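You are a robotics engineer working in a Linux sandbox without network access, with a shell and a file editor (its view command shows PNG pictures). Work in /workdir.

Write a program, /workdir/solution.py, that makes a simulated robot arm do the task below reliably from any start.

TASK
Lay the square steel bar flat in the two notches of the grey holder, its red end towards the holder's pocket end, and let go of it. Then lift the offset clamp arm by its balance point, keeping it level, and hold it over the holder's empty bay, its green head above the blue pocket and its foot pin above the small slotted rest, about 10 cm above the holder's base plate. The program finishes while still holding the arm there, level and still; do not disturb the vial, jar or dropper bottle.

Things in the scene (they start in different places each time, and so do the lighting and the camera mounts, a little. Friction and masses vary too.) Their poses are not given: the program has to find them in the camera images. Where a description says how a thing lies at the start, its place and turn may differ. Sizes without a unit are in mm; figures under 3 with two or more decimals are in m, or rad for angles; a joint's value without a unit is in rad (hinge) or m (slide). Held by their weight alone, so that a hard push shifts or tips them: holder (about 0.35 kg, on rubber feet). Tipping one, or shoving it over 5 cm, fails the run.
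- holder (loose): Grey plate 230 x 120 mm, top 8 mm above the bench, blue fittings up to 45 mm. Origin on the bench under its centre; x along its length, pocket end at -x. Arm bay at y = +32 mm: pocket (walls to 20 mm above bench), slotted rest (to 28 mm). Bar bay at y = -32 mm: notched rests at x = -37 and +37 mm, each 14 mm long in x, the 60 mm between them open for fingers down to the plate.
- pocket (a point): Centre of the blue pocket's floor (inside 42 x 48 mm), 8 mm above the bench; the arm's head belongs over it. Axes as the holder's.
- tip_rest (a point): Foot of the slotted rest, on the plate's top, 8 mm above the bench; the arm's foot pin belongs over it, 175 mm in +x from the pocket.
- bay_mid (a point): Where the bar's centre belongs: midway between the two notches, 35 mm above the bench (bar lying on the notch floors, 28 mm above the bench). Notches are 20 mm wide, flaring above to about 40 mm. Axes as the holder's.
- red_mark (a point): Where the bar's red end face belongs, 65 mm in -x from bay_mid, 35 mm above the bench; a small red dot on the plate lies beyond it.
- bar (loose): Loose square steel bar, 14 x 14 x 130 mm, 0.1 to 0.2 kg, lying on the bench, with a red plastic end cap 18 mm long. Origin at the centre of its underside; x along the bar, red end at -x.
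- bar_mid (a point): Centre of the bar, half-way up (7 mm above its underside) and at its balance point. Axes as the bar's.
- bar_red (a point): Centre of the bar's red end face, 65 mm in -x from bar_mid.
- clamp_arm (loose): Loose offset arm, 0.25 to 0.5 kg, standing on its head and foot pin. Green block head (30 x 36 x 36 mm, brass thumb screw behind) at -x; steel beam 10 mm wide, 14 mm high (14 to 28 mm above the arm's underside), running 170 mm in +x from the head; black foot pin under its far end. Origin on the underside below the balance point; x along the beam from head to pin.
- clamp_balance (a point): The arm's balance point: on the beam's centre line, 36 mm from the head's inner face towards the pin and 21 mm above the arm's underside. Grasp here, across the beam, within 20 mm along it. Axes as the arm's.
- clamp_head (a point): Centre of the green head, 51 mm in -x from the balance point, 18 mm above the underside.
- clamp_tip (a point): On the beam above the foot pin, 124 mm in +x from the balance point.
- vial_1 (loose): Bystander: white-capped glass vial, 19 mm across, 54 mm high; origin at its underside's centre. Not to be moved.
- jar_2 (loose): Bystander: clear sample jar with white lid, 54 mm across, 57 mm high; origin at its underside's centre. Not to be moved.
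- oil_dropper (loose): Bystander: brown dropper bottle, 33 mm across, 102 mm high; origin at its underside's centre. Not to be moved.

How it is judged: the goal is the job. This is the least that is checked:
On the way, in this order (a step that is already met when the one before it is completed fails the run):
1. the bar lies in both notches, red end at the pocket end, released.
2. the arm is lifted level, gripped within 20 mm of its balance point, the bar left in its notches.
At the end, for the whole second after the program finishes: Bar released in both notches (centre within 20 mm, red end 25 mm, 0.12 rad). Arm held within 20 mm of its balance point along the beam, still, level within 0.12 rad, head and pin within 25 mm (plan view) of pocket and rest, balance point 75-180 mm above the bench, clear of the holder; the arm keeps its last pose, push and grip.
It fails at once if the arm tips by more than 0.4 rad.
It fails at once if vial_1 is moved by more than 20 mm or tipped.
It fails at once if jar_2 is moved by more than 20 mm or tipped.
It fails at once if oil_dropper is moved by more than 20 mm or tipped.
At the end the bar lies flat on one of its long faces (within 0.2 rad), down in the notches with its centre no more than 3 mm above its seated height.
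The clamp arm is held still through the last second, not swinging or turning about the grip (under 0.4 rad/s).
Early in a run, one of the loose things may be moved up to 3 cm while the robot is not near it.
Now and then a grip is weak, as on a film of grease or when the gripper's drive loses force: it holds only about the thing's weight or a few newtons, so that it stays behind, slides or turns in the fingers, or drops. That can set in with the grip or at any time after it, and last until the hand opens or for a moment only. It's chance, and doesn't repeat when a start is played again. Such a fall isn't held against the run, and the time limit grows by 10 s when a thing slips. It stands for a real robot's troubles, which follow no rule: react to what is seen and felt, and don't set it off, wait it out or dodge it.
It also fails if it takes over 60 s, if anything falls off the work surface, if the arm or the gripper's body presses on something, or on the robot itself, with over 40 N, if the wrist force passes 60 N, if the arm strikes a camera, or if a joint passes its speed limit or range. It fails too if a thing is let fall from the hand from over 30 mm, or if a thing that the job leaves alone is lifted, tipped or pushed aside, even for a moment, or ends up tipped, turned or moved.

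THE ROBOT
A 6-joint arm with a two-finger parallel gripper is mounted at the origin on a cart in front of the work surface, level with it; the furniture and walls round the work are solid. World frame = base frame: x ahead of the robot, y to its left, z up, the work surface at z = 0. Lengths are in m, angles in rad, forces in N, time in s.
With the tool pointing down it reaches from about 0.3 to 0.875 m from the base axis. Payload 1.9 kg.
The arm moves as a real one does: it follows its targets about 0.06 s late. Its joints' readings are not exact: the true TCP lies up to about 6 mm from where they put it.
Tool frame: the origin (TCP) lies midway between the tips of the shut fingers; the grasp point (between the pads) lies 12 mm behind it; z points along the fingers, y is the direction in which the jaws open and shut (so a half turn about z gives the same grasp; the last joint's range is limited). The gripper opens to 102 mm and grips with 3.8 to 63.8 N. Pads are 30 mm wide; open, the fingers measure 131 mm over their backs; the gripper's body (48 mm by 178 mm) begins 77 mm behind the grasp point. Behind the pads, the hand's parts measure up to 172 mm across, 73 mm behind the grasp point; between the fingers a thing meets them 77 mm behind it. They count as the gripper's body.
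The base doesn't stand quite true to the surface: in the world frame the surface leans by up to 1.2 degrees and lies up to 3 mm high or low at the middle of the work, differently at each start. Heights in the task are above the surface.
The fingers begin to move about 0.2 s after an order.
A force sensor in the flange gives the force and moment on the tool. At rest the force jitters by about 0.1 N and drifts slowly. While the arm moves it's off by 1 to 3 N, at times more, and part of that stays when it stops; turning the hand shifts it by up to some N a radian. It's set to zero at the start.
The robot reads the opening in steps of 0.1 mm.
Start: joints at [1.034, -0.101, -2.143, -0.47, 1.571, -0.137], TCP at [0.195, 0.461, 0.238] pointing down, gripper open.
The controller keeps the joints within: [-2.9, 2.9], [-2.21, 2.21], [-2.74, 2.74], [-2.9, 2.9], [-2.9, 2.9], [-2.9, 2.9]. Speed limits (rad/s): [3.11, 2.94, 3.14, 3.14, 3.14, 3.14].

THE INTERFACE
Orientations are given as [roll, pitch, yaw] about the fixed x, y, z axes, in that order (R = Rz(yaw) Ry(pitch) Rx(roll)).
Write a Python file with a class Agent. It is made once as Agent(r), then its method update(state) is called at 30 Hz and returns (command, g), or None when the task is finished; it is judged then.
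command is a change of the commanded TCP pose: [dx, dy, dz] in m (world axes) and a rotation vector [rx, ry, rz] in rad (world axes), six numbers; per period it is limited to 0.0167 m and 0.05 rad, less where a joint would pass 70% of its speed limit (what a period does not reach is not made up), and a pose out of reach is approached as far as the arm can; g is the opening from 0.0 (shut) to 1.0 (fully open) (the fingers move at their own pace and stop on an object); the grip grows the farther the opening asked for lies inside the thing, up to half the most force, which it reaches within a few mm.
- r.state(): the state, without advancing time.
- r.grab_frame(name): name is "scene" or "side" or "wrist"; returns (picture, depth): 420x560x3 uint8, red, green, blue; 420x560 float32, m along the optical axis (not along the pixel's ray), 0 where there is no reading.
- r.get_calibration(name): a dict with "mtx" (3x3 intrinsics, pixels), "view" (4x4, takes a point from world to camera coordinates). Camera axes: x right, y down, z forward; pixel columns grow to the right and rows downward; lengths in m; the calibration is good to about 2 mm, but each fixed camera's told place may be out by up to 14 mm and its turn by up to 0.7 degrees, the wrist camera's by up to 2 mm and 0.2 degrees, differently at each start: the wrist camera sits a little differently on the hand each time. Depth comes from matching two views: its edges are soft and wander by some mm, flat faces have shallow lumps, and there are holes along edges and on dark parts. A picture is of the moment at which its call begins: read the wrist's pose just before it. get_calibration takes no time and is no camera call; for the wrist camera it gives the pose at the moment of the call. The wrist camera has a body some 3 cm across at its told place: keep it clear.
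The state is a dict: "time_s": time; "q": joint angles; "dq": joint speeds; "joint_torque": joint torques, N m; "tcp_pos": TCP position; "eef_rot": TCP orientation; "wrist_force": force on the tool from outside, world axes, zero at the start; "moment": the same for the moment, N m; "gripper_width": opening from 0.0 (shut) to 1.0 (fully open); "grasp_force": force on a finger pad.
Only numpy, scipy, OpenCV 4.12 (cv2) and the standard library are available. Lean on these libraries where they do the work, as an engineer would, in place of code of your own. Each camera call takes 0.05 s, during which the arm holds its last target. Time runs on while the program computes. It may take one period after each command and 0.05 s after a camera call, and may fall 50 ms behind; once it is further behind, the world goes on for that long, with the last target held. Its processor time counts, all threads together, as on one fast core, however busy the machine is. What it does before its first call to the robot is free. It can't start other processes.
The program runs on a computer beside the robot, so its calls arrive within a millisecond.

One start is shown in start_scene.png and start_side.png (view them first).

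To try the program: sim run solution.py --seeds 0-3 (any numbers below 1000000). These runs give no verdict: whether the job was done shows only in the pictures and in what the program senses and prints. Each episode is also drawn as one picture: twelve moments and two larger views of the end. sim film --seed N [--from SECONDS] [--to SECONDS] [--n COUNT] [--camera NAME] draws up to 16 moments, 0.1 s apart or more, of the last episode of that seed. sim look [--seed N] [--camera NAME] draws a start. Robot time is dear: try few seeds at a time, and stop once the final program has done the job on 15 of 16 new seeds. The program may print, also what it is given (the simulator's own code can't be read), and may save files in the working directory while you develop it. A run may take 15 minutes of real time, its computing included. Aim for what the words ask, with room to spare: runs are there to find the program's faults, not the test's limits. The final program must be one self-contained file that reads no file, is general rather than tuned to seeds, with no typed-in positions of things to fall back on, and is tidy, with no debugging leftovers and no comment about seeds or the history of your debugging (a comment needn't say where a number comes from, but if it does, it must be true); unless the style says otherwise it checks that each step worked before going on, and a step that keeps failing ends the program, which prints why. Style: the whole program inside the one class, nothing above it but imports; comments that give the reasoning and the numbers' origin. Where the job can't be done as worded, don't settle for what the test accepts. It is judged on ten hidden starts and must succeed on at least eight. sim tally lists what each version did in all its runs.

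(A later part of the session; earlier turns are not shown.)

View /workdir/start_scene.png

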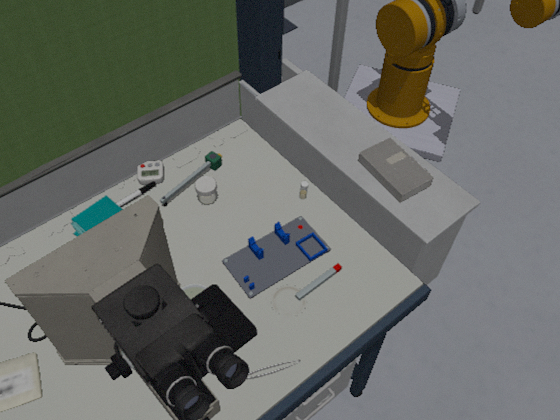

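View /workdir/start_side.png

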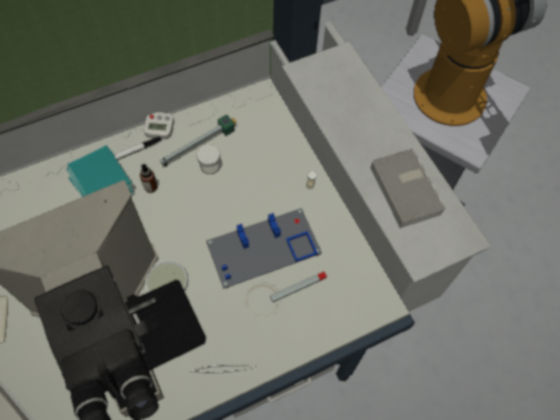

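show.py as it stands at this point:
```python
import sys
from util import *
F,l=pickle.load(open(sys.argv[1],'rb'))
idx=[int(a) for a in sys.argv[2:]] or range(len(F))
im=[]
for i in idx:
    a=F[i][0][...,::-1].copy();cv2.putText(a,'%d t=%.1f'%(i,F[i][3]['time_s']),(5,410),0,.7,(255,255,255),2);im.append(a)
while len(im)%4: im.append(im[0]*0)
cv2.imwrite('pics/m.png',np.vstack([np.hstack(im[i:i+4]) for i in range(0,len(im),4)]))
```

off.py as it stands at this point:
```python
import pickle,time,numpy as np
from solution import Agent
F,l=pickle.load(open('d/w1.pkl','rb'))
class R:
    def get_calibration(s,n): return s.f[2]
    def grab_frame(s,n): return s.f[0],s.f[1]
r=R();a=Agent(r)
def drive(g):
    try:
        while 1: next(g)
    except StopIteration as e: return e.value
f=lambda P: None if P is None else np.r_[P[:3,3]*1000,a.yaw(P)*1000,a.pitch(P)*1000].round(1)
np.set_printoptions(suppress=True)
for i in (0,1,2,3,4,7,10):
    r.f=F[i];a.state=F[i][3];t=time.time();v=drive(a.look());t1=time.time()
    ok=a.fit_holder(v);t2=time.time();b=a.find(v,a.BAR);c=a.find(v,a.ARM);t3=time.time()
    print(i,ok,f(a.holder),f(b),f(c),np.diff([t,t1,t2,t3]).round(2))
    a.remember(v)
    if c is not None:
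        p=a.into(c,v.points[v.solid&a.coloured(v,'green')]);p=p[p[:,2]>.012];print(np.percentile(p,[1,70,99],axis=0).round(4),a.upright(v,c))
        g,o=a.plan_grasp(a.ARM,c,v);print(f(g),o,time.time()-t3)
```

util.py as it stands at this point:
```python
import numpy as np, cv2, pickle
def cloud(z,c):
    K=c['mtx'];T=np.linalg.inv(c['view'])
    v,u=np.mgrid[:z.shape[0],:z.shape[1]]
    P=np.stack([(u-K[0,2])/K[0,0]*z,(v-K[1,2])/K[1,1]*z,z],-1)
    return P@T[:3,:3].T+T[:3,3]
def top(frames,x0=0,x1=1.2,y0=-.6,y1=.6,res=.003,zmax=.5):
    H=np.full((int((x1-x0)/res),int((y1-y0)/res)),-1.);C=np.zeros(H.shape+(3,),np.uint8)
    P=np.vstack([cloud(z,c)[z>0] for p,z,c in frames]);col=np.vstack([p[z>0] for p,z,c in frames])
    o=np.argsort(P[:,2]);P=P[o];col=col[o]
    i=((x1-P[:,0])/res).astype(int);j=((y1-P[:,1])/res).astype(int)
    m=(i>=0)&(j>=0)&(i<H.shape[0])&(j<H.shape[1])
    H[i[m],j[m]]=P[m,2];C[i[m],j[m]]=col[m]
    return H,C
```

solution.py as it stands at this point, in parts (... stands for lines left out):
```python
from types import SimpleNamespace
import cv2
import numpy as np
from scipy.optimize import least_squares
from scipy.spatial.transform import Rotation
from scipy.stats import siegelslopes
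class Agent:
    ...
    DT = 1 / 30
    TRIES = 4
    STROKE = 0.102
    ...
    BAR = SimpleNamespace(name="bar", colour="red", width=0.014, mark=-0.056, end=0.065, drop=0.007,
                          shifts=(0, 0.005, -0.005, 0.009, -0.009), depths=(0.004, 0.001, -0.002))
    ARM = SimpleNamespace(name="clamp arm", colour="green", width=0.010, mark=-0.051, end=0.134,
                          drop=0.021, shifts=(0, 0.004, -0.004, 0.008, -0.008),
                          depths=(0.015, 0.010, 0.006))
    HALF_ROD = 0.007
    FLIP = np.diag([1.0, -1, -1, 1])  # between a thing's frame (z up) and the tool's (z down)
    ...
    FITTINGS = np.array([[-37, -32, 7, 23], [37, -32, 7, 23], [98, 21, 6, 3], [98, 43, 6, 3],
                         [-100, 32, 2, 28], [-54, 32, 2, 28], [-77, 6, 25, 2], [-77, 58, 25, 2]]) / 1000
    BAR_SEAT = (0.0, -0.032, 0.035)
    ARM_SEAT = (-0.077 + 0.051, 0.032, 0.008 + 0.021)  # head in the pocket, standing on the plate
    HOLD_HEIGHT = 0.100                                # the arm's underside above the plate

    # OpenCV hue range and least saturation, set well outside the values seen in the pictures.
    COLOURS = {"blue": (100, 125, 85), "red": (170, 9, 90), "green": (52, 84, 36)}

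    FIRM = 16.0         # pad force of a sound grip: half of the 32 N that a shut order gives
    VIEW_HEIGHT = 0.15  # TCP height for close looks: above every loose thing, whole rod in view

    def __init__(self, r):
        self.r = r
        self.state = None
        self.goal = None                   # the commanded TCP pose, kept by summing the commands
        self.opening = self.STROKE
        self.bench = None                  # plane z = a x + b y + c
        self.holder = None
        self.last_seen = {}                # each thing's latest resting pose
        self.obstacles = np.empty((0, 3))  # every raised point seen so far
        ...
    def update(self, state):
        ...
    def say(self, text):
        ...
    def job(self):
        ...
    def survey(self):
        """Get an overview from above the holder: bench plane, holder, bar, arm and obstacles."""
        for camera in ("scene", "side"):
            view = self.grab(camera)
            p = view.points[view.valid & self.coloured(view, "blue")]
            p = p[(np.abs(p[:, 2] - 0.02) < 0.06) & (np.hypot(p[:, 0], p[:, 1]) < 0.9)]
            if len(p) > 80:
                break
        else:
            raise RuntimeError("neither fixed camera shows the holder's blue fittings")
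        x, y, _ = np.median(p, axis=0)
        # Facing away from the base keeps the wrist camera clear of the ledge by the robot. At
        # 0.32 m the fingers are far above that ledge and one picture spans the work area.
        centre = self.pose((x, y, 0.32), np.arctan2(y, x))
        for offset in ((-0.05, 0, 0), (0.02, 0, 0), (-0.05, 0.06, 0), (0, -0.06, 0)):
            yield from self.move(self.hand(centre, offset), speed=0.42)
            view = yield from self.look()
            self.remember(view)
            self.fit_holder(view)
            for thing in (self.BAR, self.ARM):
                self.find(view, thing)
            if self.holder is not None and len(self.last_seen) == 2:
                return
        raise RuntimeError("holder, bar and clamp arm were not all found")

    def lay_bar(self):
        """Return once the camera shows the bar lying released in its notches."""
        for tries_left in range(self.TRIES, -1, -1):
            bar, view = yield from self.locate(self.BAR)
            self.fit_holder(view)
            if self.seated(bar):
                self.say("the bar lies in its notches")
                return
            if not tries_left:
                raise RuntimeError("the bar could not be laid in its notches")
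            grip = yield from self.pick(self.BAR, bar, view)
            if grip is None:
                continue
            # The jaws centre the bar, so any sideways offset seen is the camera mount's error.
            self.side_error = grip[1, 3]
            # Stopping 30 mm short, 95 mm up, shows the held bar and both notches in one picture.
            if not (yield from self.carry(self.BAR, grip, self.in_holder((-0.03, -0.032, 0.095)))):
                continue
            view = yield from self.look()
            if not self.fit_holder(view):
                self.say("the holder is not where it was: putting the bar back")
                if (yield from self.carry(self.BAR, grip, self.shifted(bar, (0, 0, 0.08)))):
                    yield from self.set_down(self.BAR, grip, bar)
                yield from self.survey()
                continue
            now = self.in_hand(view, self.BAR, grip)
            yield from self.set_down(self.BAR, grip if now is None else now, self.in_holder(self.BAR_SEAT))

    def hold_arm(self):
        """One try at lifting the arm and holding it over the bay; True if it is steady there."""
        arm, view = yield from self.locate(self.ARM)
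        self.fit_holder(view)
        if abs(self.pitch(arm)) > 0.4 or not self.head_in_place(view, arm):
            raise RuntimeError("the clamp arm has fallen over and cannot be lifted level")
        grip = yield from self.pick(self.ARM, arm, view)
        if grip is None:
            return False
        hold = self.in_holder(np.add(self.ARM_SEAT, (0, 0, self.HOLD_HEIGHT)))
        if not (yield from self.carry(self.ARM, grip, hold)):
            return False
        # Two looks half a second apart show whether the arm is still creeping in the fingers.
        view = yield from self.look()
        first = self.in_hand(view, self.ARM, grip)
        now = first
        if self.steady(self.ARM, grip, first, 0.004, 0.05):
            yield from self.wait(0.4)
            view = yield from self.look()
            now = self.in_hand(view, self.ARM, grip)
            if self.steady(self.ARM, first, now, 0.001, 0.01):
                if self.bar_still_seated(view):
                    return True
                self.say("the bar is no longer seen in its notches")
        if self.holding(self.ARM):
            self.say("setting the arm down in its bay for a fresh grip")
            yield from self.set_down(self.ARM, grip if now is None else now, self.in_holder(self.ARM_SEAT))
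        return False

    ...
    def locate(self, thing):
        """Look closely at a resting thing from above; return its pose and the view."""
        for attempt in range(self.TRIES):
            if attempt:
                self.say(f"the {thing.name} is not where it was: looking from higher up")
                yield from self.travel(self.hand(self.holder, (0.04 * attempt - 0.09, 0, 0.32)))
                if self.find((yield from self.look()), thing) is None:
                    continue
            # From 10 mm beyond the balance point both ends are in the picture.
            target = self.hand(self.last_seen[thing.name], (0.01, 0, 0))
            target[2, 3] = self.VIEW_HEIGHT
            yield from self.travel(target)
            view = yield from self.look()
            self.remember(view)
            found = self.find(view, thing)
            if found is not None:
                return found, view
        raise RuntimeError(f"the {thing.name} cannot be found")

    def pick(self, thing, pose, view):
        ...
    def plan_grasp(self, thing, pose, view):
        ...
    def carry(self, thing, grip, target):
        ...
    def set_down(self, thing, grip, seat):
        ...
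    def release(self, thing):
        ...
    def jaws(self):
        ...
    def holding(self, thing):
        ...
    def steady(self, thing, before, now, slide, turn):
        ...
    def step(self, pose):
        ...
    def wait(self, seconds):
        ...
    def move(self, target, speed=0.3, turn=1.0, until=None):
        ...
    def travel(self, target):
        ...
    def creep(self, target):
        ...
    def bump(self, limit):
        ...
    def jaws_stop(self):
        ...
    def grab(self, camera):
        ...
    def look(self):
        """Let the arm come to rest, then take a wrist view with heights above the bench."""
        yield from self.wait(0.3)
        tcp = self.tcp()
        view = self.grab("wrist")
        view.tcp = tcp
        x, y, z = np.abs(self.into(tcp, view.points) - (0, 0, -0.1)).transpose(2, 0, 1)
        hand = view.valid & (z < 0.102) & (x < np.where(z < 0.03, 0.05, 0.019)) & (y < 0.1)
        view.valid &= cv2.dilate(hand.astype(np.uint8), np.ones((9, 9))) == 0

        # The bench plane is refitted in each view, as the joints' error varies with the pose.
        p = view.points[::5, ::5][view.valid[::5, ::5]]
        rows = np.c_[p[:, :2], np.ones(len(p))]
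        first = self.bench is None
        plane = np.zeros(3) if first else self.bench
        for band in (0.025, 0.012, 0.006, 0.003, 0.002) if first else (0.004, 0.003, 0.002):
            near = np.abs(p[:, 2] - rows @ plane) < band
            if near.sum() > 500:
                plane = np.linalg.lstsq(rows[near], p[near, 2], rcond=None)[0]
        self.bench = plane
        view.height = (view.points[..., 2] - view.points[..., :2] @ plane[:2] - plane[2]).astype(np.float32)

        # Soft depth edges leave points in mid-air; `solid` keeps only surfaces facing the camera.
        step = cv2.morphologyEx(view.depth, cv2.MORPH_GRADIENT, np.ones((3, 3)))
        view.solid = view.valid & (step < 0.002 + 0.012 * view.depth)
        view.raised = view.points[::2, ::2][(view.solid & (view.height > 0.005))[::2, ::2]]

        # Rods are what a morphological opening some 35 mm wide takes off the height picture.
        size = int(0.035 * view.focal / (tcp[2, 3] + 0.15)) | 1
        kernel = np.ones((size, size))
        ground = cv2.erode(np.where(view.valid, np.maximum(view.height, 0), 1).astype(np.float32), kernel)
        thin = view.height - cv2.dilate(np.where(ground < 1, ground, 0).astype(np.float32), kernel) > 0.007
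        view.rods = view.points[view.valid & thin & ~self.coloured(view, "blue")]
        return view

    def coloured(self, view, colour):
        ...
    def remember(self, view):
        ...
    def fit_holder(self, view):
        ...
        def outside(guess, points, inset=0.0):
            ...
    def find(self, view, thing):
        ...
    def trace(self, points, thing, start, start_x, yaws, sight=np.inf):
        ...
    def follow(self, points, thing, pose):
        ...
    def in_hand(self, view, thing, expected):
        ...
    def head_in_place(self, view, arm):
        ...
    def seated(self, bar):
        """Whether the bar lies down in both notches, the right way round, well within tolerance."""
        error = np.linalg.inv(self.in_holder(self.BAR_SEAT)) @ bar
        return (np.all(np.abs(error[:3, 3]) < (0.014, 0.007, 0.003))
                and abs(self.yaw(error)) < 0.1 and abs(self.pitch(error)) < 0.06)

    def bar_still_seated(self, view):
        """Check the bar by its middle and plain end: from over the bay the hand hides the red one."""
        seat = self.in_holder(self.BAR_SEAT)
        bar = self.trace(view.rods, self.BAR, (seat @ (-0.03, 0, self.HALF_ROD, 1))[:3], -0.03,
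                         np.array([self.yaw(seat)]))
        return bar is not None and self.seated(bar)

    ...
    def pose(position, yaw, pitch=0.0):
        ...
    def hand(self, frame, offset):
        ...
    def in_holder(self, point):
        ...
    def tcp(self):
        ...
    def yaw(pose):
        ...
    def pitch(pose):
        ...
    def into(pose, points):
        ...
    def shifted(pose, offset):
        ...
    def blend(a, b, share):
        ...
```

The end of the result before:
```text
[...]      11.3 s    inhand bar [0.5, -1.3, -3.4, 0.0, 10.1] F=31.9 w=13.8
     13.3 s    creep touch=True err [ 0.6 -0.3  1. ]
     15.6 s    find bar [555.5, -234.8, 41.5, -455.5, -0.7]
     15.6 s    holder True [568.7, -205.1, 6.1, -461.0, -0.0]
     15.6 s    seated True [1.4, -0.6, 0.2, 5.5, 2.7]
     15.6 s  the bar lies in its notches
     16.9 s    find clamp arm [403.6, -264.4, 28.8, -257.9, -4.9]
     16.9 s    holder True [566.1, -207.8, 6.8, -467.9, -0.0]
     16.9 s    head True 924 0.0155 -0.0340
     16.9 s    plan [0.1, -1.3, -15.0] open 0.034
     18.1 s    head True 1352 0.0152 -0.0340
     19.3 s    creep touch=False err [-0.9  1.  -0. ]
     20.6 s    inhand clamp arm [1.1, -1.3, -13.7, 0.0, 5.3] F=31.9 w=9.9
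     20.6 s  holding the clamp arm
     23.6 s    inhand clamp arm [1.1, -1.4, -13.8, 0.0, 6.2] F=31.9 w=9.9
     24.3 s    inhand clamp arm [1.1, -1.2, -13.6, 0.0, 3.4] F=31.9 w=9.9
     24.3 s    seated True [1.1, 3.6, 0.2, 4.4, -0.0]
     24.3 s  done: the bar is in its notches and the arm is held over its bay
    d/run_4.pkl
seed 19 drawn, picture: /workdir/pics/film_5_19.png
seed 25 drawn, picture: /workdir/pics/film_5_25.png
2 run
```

```bash
cd /workdir; python3 show.py d/run_3.pkl 1 2 3 4
```

View /workdir/pics/m.png

View /workdir/pics/film_5_25.png

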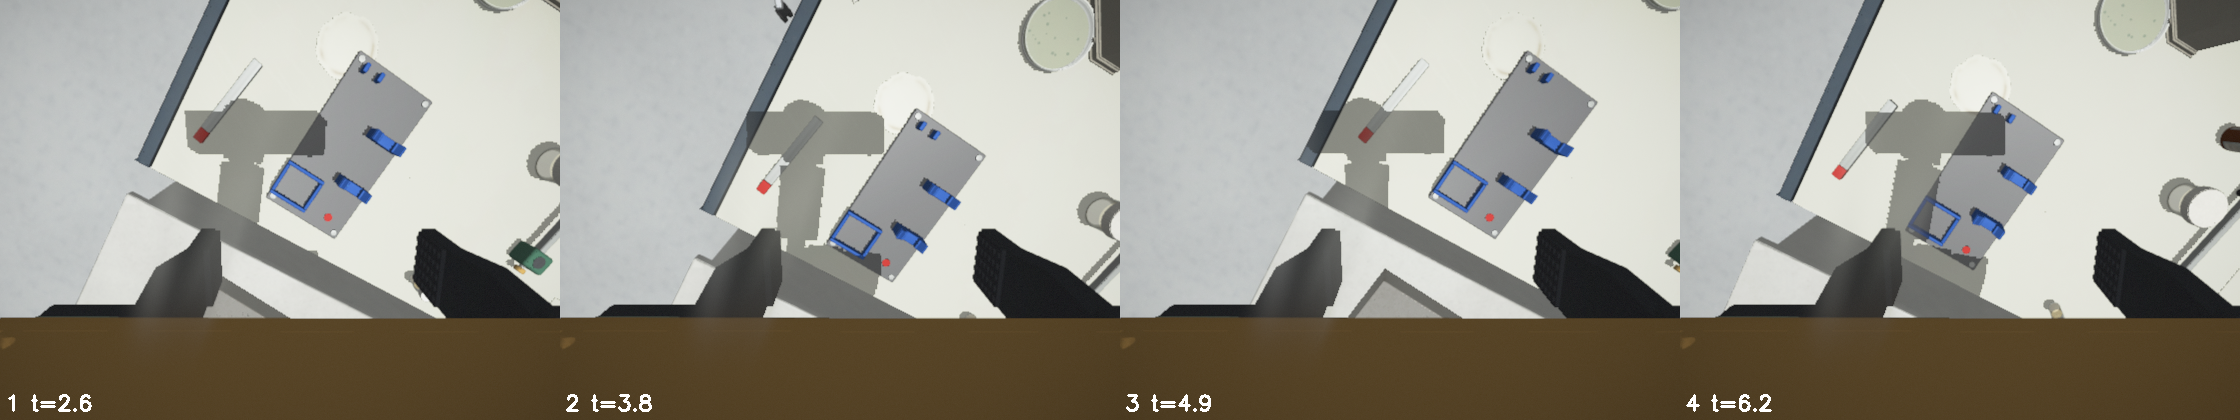

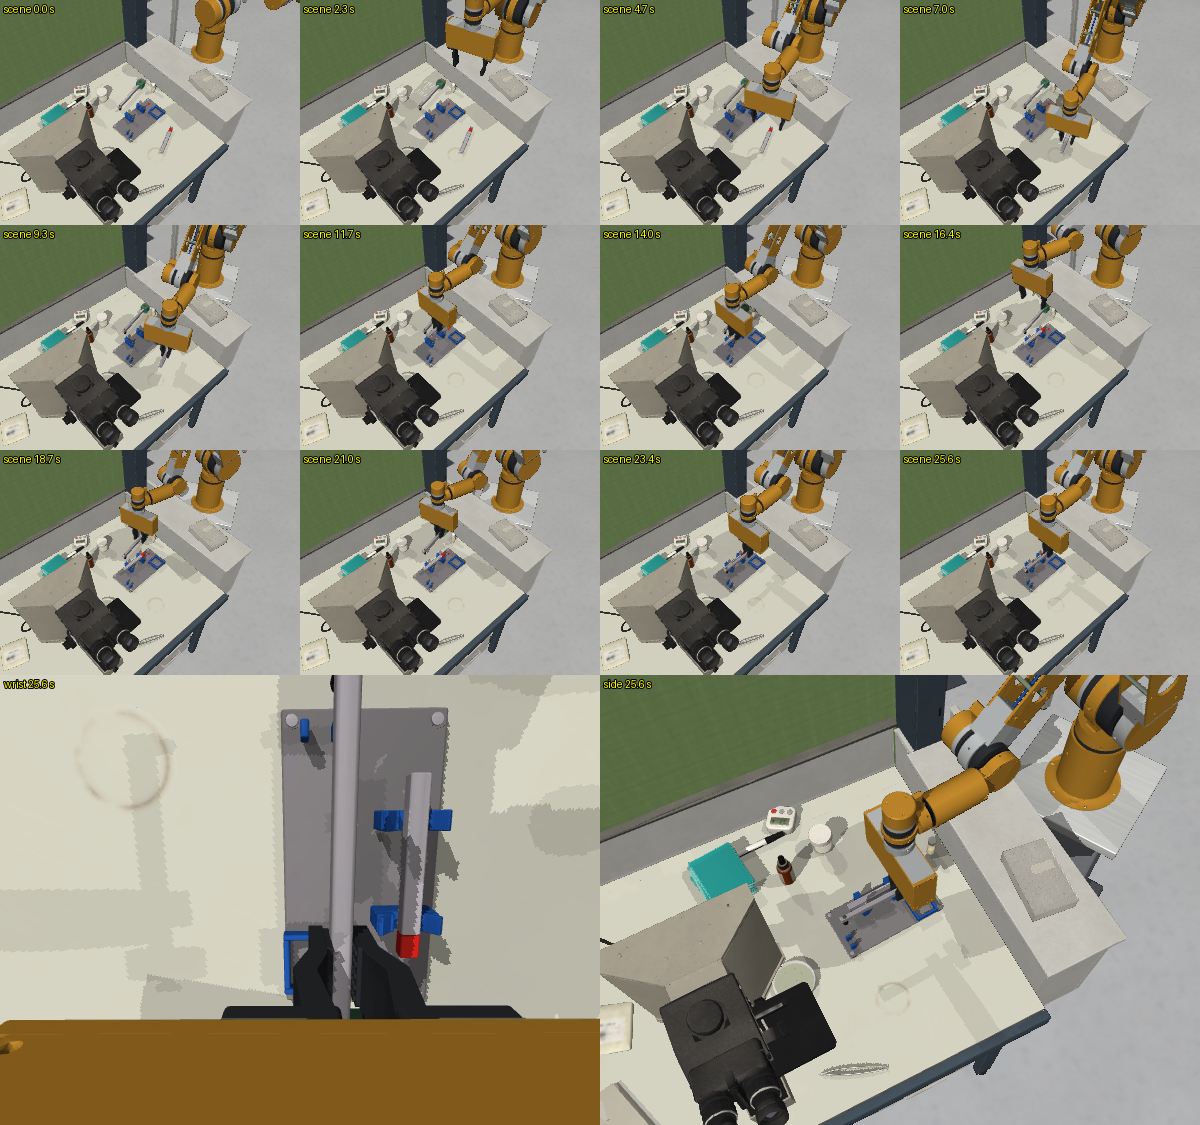

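```bash
cd /workdir; cat > ed.py <<'E'
s=open('solution.py').read()
def rep(a,b,n=1):
    global s
    assert s.count(a)==n,(a,s.count(a))
    s=s.replace(a,b)
def between(a,b,new):
    global s
    i=s.index(a);j=s.index(b,i);s=s[:i]+new+s[j:]
def save(): open('solution.py','w').write(s)
E
python3 - <<'E'
from ed import *
between("        # Facing away from the base","            view = yield from self.look()\n            self.remember",
'''        # Until the holder's turn is known the hand faces away from the base, the camera foremost.
        rough = self.pose((x, y, 0), np.arctan2(y, x))
        for offset in self.OVERVIEWS:
            yield from self.move(self.hand(rough if self.holder is None else self.holder, offset), speed=0.42)
''')
rep('''whole rod in view
''','''whole rod in view
    # TCP places over the holder for wide looks: far above the ledge between robot and bench
    # (0.18 m in the depth pictures), each picture spanning some 0.7 m of bench.
    OVERVIEWS = ((-0.04, 0, 0.32), (-0.05, -0.12, 0.32), (-0.04, 0.12, 0.32), (0.04, 0, 0.32))
''')
between("        for attempt in range(self.TRIES):\n            if attempt:","                if self.find((yield",
'''        for overview in (None, *self.OVERVIEWS):
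            if overview:
                self.say(f"the {thing.name} is not where it was: looking from higher up")
                yield from self.travel(self.hand(self.holder, overview))
''')
rep('''            target[2, 3] = self.VIEW_HEIGHT
''','''            target[2, 3] = self.VIEW_HEIGHT
            # The last joint turns 2.9 rad each way from facing away from the base, less a margin.
            if target[:2, 0] @ target[:2, 3] < np.cos(2.5) * np.linalg.norm(target[:2, 3]):
                raise RuntimeError(f"the {thing.name} lies turned too far round for the wrist")
''')
between("            # Stopping 30 mm short","    def hold_arm",'''            # Stopping short of the notches shows them in one picture with the held bar.
            for lookout in ((-0.03, -0.032, 0.095), (-0.04, -0.01, 0.17)):
                if not (yield from self.carry(self.BAR, grip, self.in_holder(lookout))):
                    break
                view = yield from self.look()
                if self.fit_holder(view):
                    # A bar that has shifted in the fingers is simply placed as it now lies.
                    now = self.in_hand(view, self.BAR, grip)
                    yield from self.set_down(self.BAR, grip if now is None else now, self.in_holder(self.BAR_SEAT))
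                    break
            else:
                raise RuntimeError("the holder's notches cannot be seen")

''')
between("        hold = self.in_holder(np.add","        if self.holding(self.ARM):",'''        hold = np.add(self.ARM_SEAT, (0, 0, self.HOLD_HEIGHT))
        if not (yield from self.carry(self.ARM, grip, self.in_holder(hold))):
            return False
        # The holder is seen best from right above it: trim the pose by that view, then look again.
        # The second look shows whether the arm is creeping in the fingers.
        view = yield from self.look()
        self.fit_holder(view)
        now = first = self.in_hand(view, self.ARM, grip)
        if self.steady(self.ARM, grip, first, 0.004, 0.05):
            yield from self.move(self.in_holder(hold) @ np.linalg.inv(first), speed=0.05, turn=0.1)
            yield from self.wait(0.2)
            view = yield from self.look()
            now = self.in_hand(view, self.ARM, grip)
            if self.steady(self.ARM, first, now, 0.001, 0.012):
                if self.bar_still_seated(view):
                    return True
                self.say("the bar is no longer seen in its notches")
''')
rep("(0.014, 0.007, 0.003)","(0.014, 0.009, 0.003)")
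rep("the hand hides the red one","a finger may hide the red one")
save()
E
cat solution.py wrap.txt > dev.py; sim run dev.py --seeds 19,12,26,37
```

```text
seed 19: ran (32.74 s, 0.19 s of it while the program computed)
  peaks (forces smoothed over 0.04 s; joint_speed as a share of its limit): {'wrist_N': 5.87, 'joint_speed': 0.3}
  printed:
      2.6 s    holder True [585.2, -79.8, 5.1, -585.0, -0.0]
      2.6 s    find bar [651.7, 81.0, 15.5, -724.0, 5.0]
      2.6 s    find clamp arm None
      4.2 s    holder True [586.4, -82.8, 6.0, -589.5, -0.0]
      4.2 s    find bar [653.5, 78.7, 15.9, -727.2, 14.6]
      4.2 s    find clamp arm None
      5.8 s    holder True [585.1, -79.6, 4.9, -585.8, -0.0]
      5.8 s    find bar [651.6, 81.0, 15.3, -719.3, 3.9]
      5.8 s    find clamp arm None
      7.1 s    holder True [586.5, -81.1, 5.3, -582.7, -0.0]
      7.1 s    find bar None
      7.1 s    find clamp arm [466.2, -382.7, 19.6, -613.5, 12.5]
      8.8 s    find bar [651.5, 80.6, 15.1, -723.7, 4.9]
      8.8 s    holder True [585.6, -79.5, 4.9, -583.1, -0.0]
      8.8 s    plan [-0.0, 0.0, -4.0] open 0.038
     11.2 s    creep touch=False err [-0.6  0.4  0.2]
     12.5 s    inhand bar [1.5, -0.8, -4.2, 0.0, -0.9] F=31.8 w=13.8
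     12.5 s  holding the bar
     15.6 s    holder True [586.0, -82.9, 5.5, -586.8, -0.0]
     15.6 s    inhand bar [1.1, -0.8, -3.9, 0.0, -8.7] F=31.8 w=13.8
     17.5 s    creep touch=True err [ 0.7 -0.2  1.1]
     19.8 s    find bar [569.6, -109.4, 40.3, -590.2, 7.8]
     19.8 s    holder True [586.9, -82.5, 5.5, -584.1, -0.0]
     19.8 s    seated True [0.4, 0.1, 0.5, -6.1, -3.3]
     19.8 s  the bar lies in its notches
     21.7 s    find clamp arm [468.5, -386.9, 22.0, -613.0, 14.0]
     21.7 s    holder True [580.8, -101.1, 5.6, -647.7, -0.0]
     21.7 s    head True 906 0.0156 -0.0345
     21.7 s    plan [-0.2, -0.8, -15.0] open 0.034
     22.8 s    head True 1337 0.0156 -0.0348
     24.1 s    creep touch=False err [-0.7  1.   0.2]
     25.4 s    inhand clamp arm [1.1, -0.7, -14.5, 0.0, -12.0] F=31.8 w=9.9
     25.4 s  holding the clamp arm
     29.9 s    holder True [586.4, -81.9, 5.3, -589.4, -0.0]
     29.9 s    inhand clamp arm [1.1, -0.6, -14.4, 0.0, -13.1] F=31.8 w=9.9
     31.4 s    inhand clamp arm [1.1, -0.8, -14.5, 0.0, -11.5] F=31.8 w=9.9
     31.4 s    seated True [0.6, -0.2, 0.3, -1.3, 0.7]
     31.4 s  done: the bar is in its notches and the arm is held over its bay
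    d/run_8.pkl
seed 12: ran (28.56 s, 0.17 s of it while the program computed)
  peaks (forces smoothed over 0.04 s; joint_speed as a share of its limit): {'wrist_N': 6.07, 'joint_speed': 0.29}
  printed:
      2.6 s    holder True [565.2, -171.5, 5.8, -531.1, -0.0]
      2.6 s    find bar [647.6, 34.2, 13.1, -643.3, 25.4]
      2.6 s    find clamp arm None
      4.5 s    holder True [567.1, -176.3, 7.8, -540.2, -0.0]
      4.5 s    find bar [650.7, 30.6, 14.7, -658.6, 22.7]
      4.5 s    find clamp arm [469.4, -326.3, 27.4, -940.6, 21.9]
      6.8 s    find bar [648.3, 32.9, 13.4, -641.8, 17.5]
      6.8 s    holder True [566.0, -172.9, 5.7, -535.7, -0.0]
      6.8 s    plan [-0.1, -0.0, -4.0] open 0.038
      9.2 s    creep touch=False err [-0.6  0.1  0.5]
     10.6 s    inhand bar [1.1, -0.0, -3.2, 0.0, -19.4] F=31.9 w=13.8
     10.6 s  holding the bar
     14.0 s    holder True [566.8, -177.3, 7.1, -539.0, -0.0]
     14.0 s    inhand bar [0.7, -0.1, -3.3, 0.0, -15.9] F=31.9 w=13.8
     16.0 s    creep touch=True err [ 0.6 -0.3  1.4]
     18.2 s    find bar [551.3, -204.0, 42.4, -540.9, 23.7]
     18.2 s    holder True [567.3, -176.4, 7.2, -538.8, -0.0]
     18.2 s    seated True [0.5, 0.0, 0.3, -2.1, 2.2]
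     18.2 s  the bar lies in its notches
     19.5 s    find clamp arm [471.0, -329.8, 28.0, -947.5, 22.1]
     19.5 s    holder True [566.0, -178.3, 7.8, -534.7, -0.0]
     19.5 s    head True 992 0.0155 -0.0354
     19.5 s    plan [-0.3, -0.0, -15.0] open 0.034
     20.7 s    head True 1317 0.0152 -0.0352
     21.9 s    creep touch=False err [-0.8  0.8  0.2]
     23.2 s    inhand clamp arm [1.1, 0.2, -13.9, 0.0, -20.4] F=31.9 w=9.9
     23.2 s  holding the clamp arm
     26.5 s    holder True [566.8, -175.4, 6.8, -540.1, -0.0]
     26.5 s    inhand clamp arm [1.1, 0.1, -13.8, 0.0, -22.4] F=31.9 w=9.9
     27.2 s    inhand clamp arm [1.1, 0.1, -14.1, 0.0, -18.9] F=31.9 w=9.9
     27.2 s    seated True [1.3, -0.6, 0.4, 3.0, 0.2]
     27.2 s  done: the bar is in its notches and the arm is held over its bay
    d/run_6.pkl
seed 26: ran (28.42 s, 0.21 s of it while the program computed)
  peaks (forces smoothed over 0.04 s; joint_speed as a share of its limit): {'wrist_N': 6.56, 'joint_speed': 0.29}
  printed:
      2.5 s    holder True [557.9, -213.8, 1.5, -324.7, -0.0]
      2.5 s    find bar [610.3, 22.0, 8.3, -801.8, 0.9]
      2.5 s    find clamp arm None
      4.6 s    holder True [561.3, -218.3, 3.8, -323.6, -0.0]
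      4.6 s    find bar [614.4, 18.9, 9.4, -803.7, 6.8]
      4.6 s    find clamp arm [513.6, -333.3, 24.8, -599.4, 7.9]
      7.1 s    find bar [612.3, 22.4, 8.1, -810.1, 9.2]
      7.1 s    holder True [560.5, -213.5, 1.3, -318.2, -0.0]
      7.1 s    plan [-0.0, 0.0, -4.0] open 0.038
      9.5 s    creep touch=False err [-1.1  0.1  0.1]
     10.8 s    inhand bar [0.5, -0.4, -3.7, 0.0, 1.1] F=31.9 w=13.8
     10.8 s  holding the bar
     14.5 s    holder True [560.9, -219.4, 3.0, -323.7, -0.0]
     14.5 s    inhand bar [0.6, -0.4, -3.6, 0.0, -0.2] F=31.9 w=13.8
     16.4 s    creep touch=True err [ 0.7 -0.2  1.5]
     18.7 s    find bar [551.6, -249.3, 38.6, -334.7, 4.2]
     18.7 s    holder True [561.5, -218.9, 3.2, -321.1, -0.0]
     18.7 s    seated True [0.2, 0.1, 0.3, -13.6, -0.5]
     18.7 s  the bar lies in its notches
     19.8 s    find clamp arm [514.9, -334.3, 24.9, -603.5, 7.8]
     19.8 s    holder True [561.1, -219.9, 3.7, -321.6, -0.0]
     19.8 s    head True 935 0.0156 -0.0350
     19.8 s    plan [-0.1, -0.4, -15.0] open 0.034
     21.0 s    head True 1417 0.0152 -0.0344
     22.2 s    creep touch=False err [-0.7  0.7  0.1]
     23.5 s    inhand clamp arm [1.0, -0.1, -14.4, 0.0, -6.1] F=31.9 w=9.9
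     23.5 s  holding the clamp arm
     26.4 s    holder True [560.7, -217.6, 2.7, -327.5, -0.0]
     26.4 s    inhand clamp arm [1.0, -0.1, -14.4, 0.0, -7.2] F=31.9 w=9.9
     27.1 s    inhand clamp arm [1.0, -0.1, -14.4, 0.0, -7.4] F=31.9 w=9.9
     27.1 s    seated True [1.3, -1.0, 0.4, -2.4, -1.9]
     27.1 s  done: the bar is in its notches and the arm is held over its bay
    d/run_7.pkl
seed 37: ran (27.12 s, 0.18 s of it while the program computed)
  peaks (forces smoothed over 0.04 s; joint_speed as a share of its limit): {'wrist_N': 6.24, 'joint_speed': 0.34}
  printed:
      3.0 s    holder True [603.9, -174.6, 3.4, -319.8, -0.0]
      3.0 s    find bar [694.6, -26.0, 8.3, -653.4, 10.3]
      3.0 s    find clamp arm [473.4, -363.0, 26.6, -891.9, 20.6]
      5.0 s    find bar [693.4, -23.2, 7.0, -668.2, 15.7]
      5.0 s    holder True [604.1, -171.6, 2.1, -325.1, -0.0]
      5.0 s    plan [-0.1, -0.0, -4.0] open 0.038
      7.5 s    creep touch=False err [-0.7  0.1  0.4]
      8.8 s    inhand bar [0.2, -0.3, -3.6, 0.0, -15.7] F=31.9 w=13.8
      8.8 s  holding the bar
     12.0 s    holder True [604.1, -175.7, 2.6, -326.6, -0.0]
     12.0 s    inhand bar [0.2, -0.3, -3.8, 0.0, -10.8] F=31.9 w=13.8
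     13.9 s    creep touch=True err [ 0.6 -0.3  1.2]
     16.2 s    find bar [594.8, -205.9, 38.6, -326.8, 12.7]
     16.2 s    holder True [604.6, -175.4, 2.7, -325.4, -0.0]
     16.2 s    seated True [0.5, -0.0, 0.4, -1.4, 0.6]
     16.2 s  the bar lies in its notches
     17.7 s    find clamp arm [472.9, -365.6, 27.2, -891.2, 20.9]
     17.7 s    holder True [603.0, -177.7, 2.8, -312.4, -0.0]
     17.7 s    head True 882 0.0154 -0.0348
     17.7 s    plan [-0.3, -0.3, -15.0] open 0.034
     18.8 s    head True 1285 0.0151 -0.0348
     20.1 s    creep touch=False err [-0.6  0.9  0.3]
     21.4 s    inhand clamp arm [1.1, -0.1, -14.1, 0.0, -20.3] F=31.9 w=9.9
     21.4 s  holding the clamp arm
     25.0 s    holder True [603.6, -174.4, 2.5, -325.0, -0.0]
     25.0 s    inhand clamp arm [1.1, -0.3, -13.9, 0.0, -21.2] F=31.9 w=9.9
     25.8 s    inhand clamp arm [1.1, -0.2, -14.1, 0.0, -20.3] F=31.9 w=9.9
     25.8 s    seated True [1.1, -0.4, 0.2, -1.2, 1.4]
     25.8 s  done: the bar is in its notches and the arm is held over its bay
    d/run_5.pkl
seed 12 drawn, picture: /workdir/pics/film_9_12.png
seed 19 drawn, picture: /workdir/pics/film_9_19.png
seed 26 drawn, picture: /workdir/pics/film_9_26.png
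seed 37 drawn, picture: /workdir/pics/film_9_37.png
4 run
```

```bash
cd /workdir; cat > off.py <<'E'
import pickle,time,sys,numpy as np,cv2
from solution import Agent
np.set_printoptions(suppress=True)
class R:
    def get_calibration(s,n): return s.f[2]
    def grab_frame(s,n): return s.f[0],s.f[1]
def drive(g):
    try:
        while 1: next(g)
    except StopIteration as e: return e.value
def views(run,idx):
    F,l=pickle.load(open(f'd/run_{run}.pkl','rb'));r=R();a=Agent(r)
    for i in [1]+list(idx):
        r.f=F[i];a.state=F[i][3];v=drive(a.look())
    return a,v,F[i]
f=lambda P: None if P is None else np.r_[P[:3,3]*1000,Agent.yaw(P)*1000,Agent.pitch(P)*1000].round(1)
if __name__=='__main__':
  im=[]
  for run,i in ((8,2),(6,1),(7,1),(8,4)):
    a,v,fr=views(run,[i]);p=fr[0][...,::-1].copy();q=p.copy()
    q[v.valid&a.coloured(v,'green')]=(0,255,0);q[~v.valid]=(255,0,255)
    K=fr[2]['mtx'];c=v.rods@fr[2]['view'][:3,:3].T+fr[2]['view'][:3,3];uv=(c@K.T);uv=(uv[:,:2]/uv[:,2:]).round().astype(int);q[uv[:,1],uv[:,0]]//=np.array([9,9,1],np.uint8)
    im.append(np.vstack([p,q]))
  cv2.imwrite('pics/m.png',np.hstack(im))
E
python3 off.py
```

View /workdir/pics/m.png

View /workdir/pics/film_9_19.png

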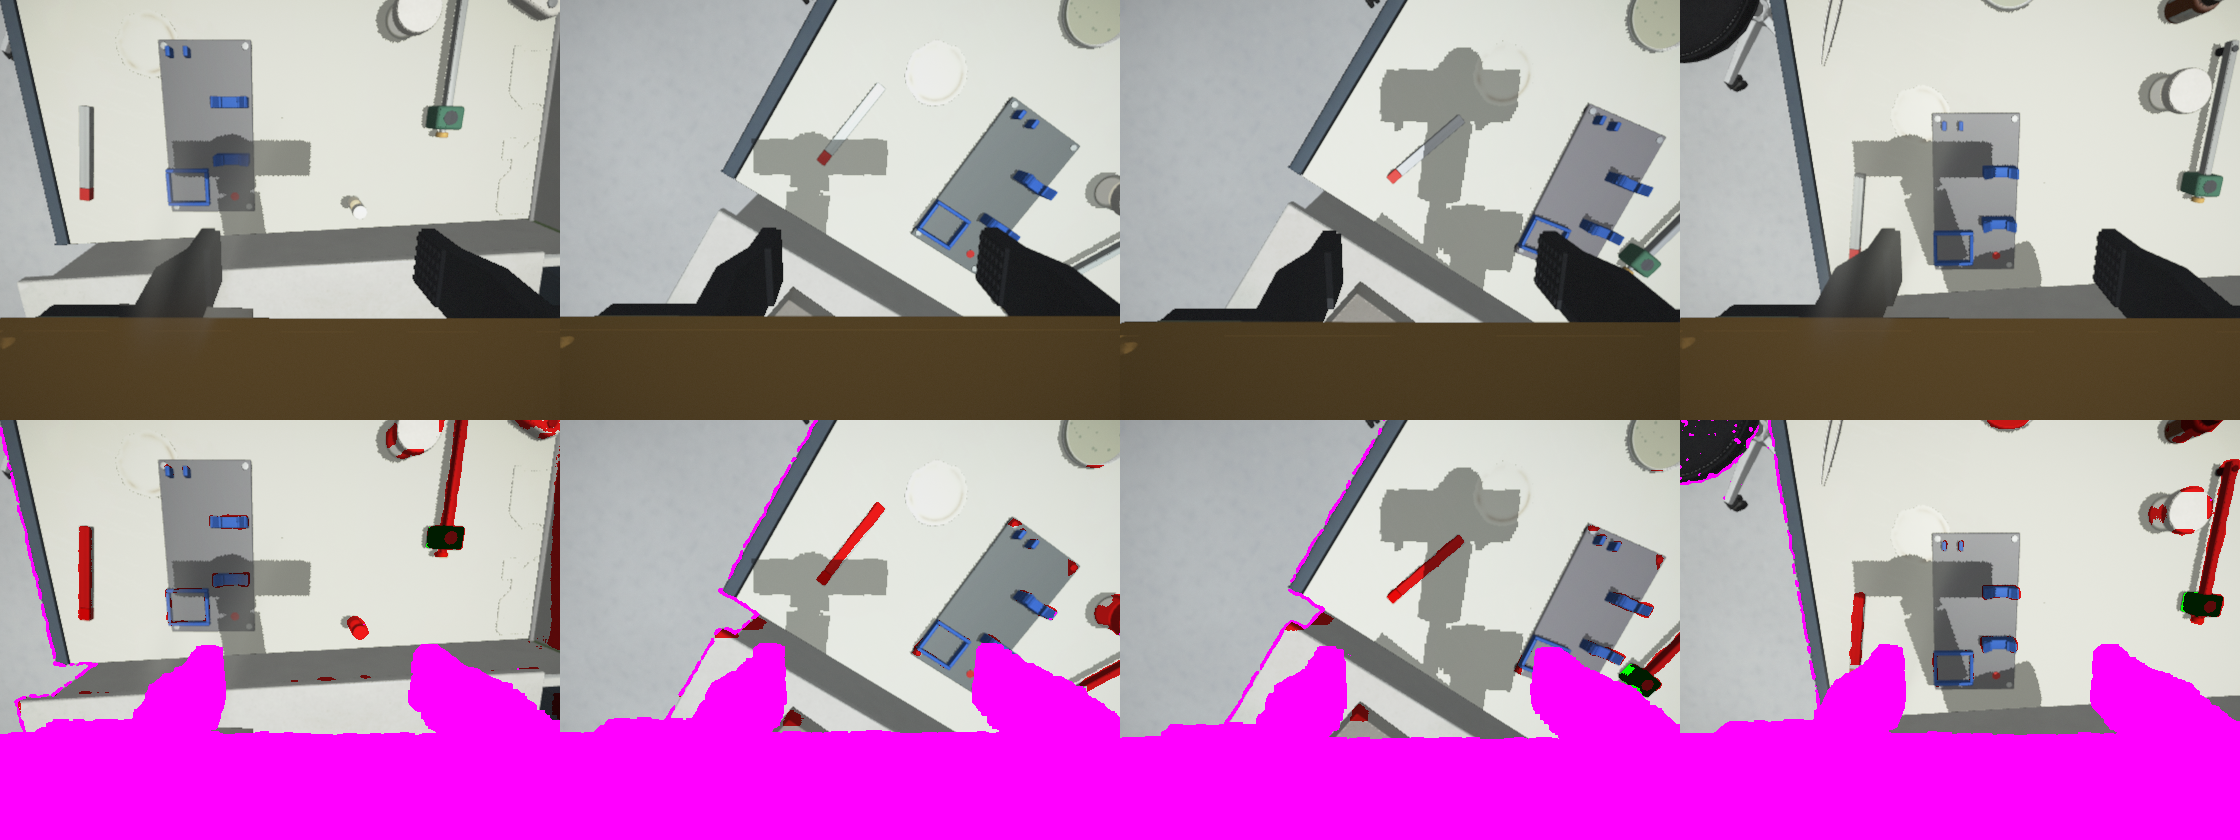

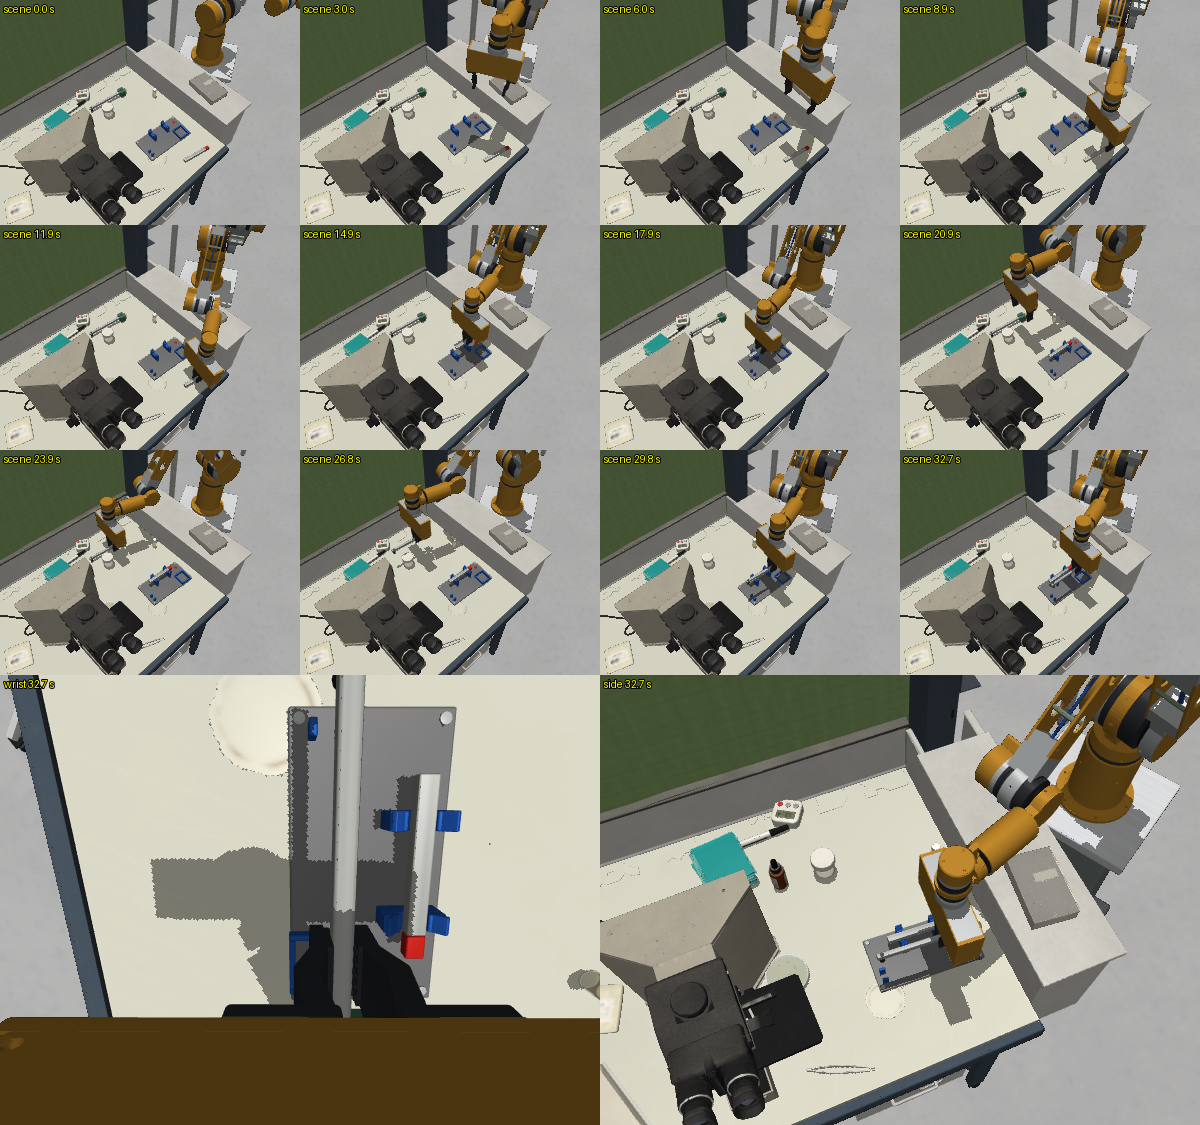

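```bash
cd /workdir; python3 - <<'E'
from ed import *
between("            p = view.points[view.valid & self.coloured(view, \"blue\")]","        else:\n            raise RuntimeError(\"neither",
'''            p = view.points
            blue = (view.valid & self.coloured(view, "blue") & (np.abs(p[..., 2] - 0.02) < 0.06)
                    & (np.hypot(p[..., 0], p[..., 1]) < 0.9))
            if blue.sum() > 100:
                break
''')
rep("        x, y, _ = np.median(p, axis=0)\n",'''        # The bench's frame is bluish too; the fittings are the few hundred most vivid pixels.
        vividness = view.hsv[blue, 1].astype(int) * view.hsv[blue, 2]
        x, y, _ = np.median(p[blue][np.argsort(vividness)[-300:]], axis=0)
''')
rep("((-0.04, 0, 0.32), (-0.05, -0.12, 0.32), (-0.04, 0.12, 0.32), (0.04, 0, 0.32))",
"((-0.01, 0, 0.32), (0.01, -0.12, 0.32), (-0.06, -0.1, 0.32), (-0.06, 0.06, 0.32), (0.04, 0.1, 0.32))")
rep('''locate(self.ARM)
        self.fit_holder(view)
''','''locate(self.ARM)
''')
rep('''            self.fit_holder(view)
            if self.seated(bar):
                self.say("the bar lies in its notches")
                return
''','''            # The holder is only trusted to be measured well from over its plate.
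            if np.linalg.norm(bar[:2, 3] - self.holder[:2, 3]) < 0.07:
                self.fit_holder(view)
            if self.seated(bar):
                self.say("the bar lies in its notches")
                return
''')
save()
E
python3 - <<'E'
from off import *
from util import *
for run in (2,3,4,5,6,7):
    F,l=pickle.load(open(f'd/run_{run}.pkl','rb'));r=R();a=Agent(r);r.f=F[0];view=a.grab('scene');p=view.points
    blue = (view.valid & a.coloured(view, "blue") & (np.abs(p[..., 2] - 0.02) < 0.06)& (np.hypot(p[..., 0], p[..., 1]) < 0.9))
    viv=view.hsv[blue, 1].astype(int) * view.hsv[blue, 2];q=p[blue][np.argsort(viv)[-300:]]
    print(run,blue.sum(),np.median(q,0).round(3),q.std(0).round(3))
F,l=pickle.load(open('d/w1.pkl','rb'))
H,C=top([F[8][:3],F[9][:3]],-.2,.7,-.6,.3,.002)
C[H<.2]//=3
h=cv2.applyColorMap(np.clip(H/.7*255,0,255).astype(np.uint8),cv2.COLORMAP_TURBO)
o=cv2.resize(np.hstack([C[...,::-1],h]),None,fx=2,fy=2,interpolation=0)
for k in range(10):
  cv2.line(o,(0,k*100),(1800,k*100),(255,255,255),1);cv2.putText(o,'%.1f'%(.7-k*.1),(0,k*100-2),0,.4,(0,255,255))
  for off in(0,900):cv2.line(o,(off+k*100,0),(off+k*100,900),(255,255,255),1);cv2.putText(o,'%.1f'%(.3-k*.1),(off+k*100,12),0,.4,(0,255,255))
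cv2.imwrite('pics/m.png',o)
E
```

View /workdir/pics/m.png

```text
2 835 [ 0.518 -0.189  0.006] [0.055 0.044 0.008]
3 1246 [ 0.561 -0.089  0.027] [0.045 0.053 0.009]
4 1273 [ 0.517 -0.21   0.019] [0.045 0.05  0.007]
5 660 [ 0.562 -0.182  0.022] [0.05  0.046 0.009]
6 1495 [ 0.511 -0.186  0.009] [0.045 0.055 0.008]
7 1544 [ 0.515 -0.218  0.011] [0.05  0.047 0.007]
```

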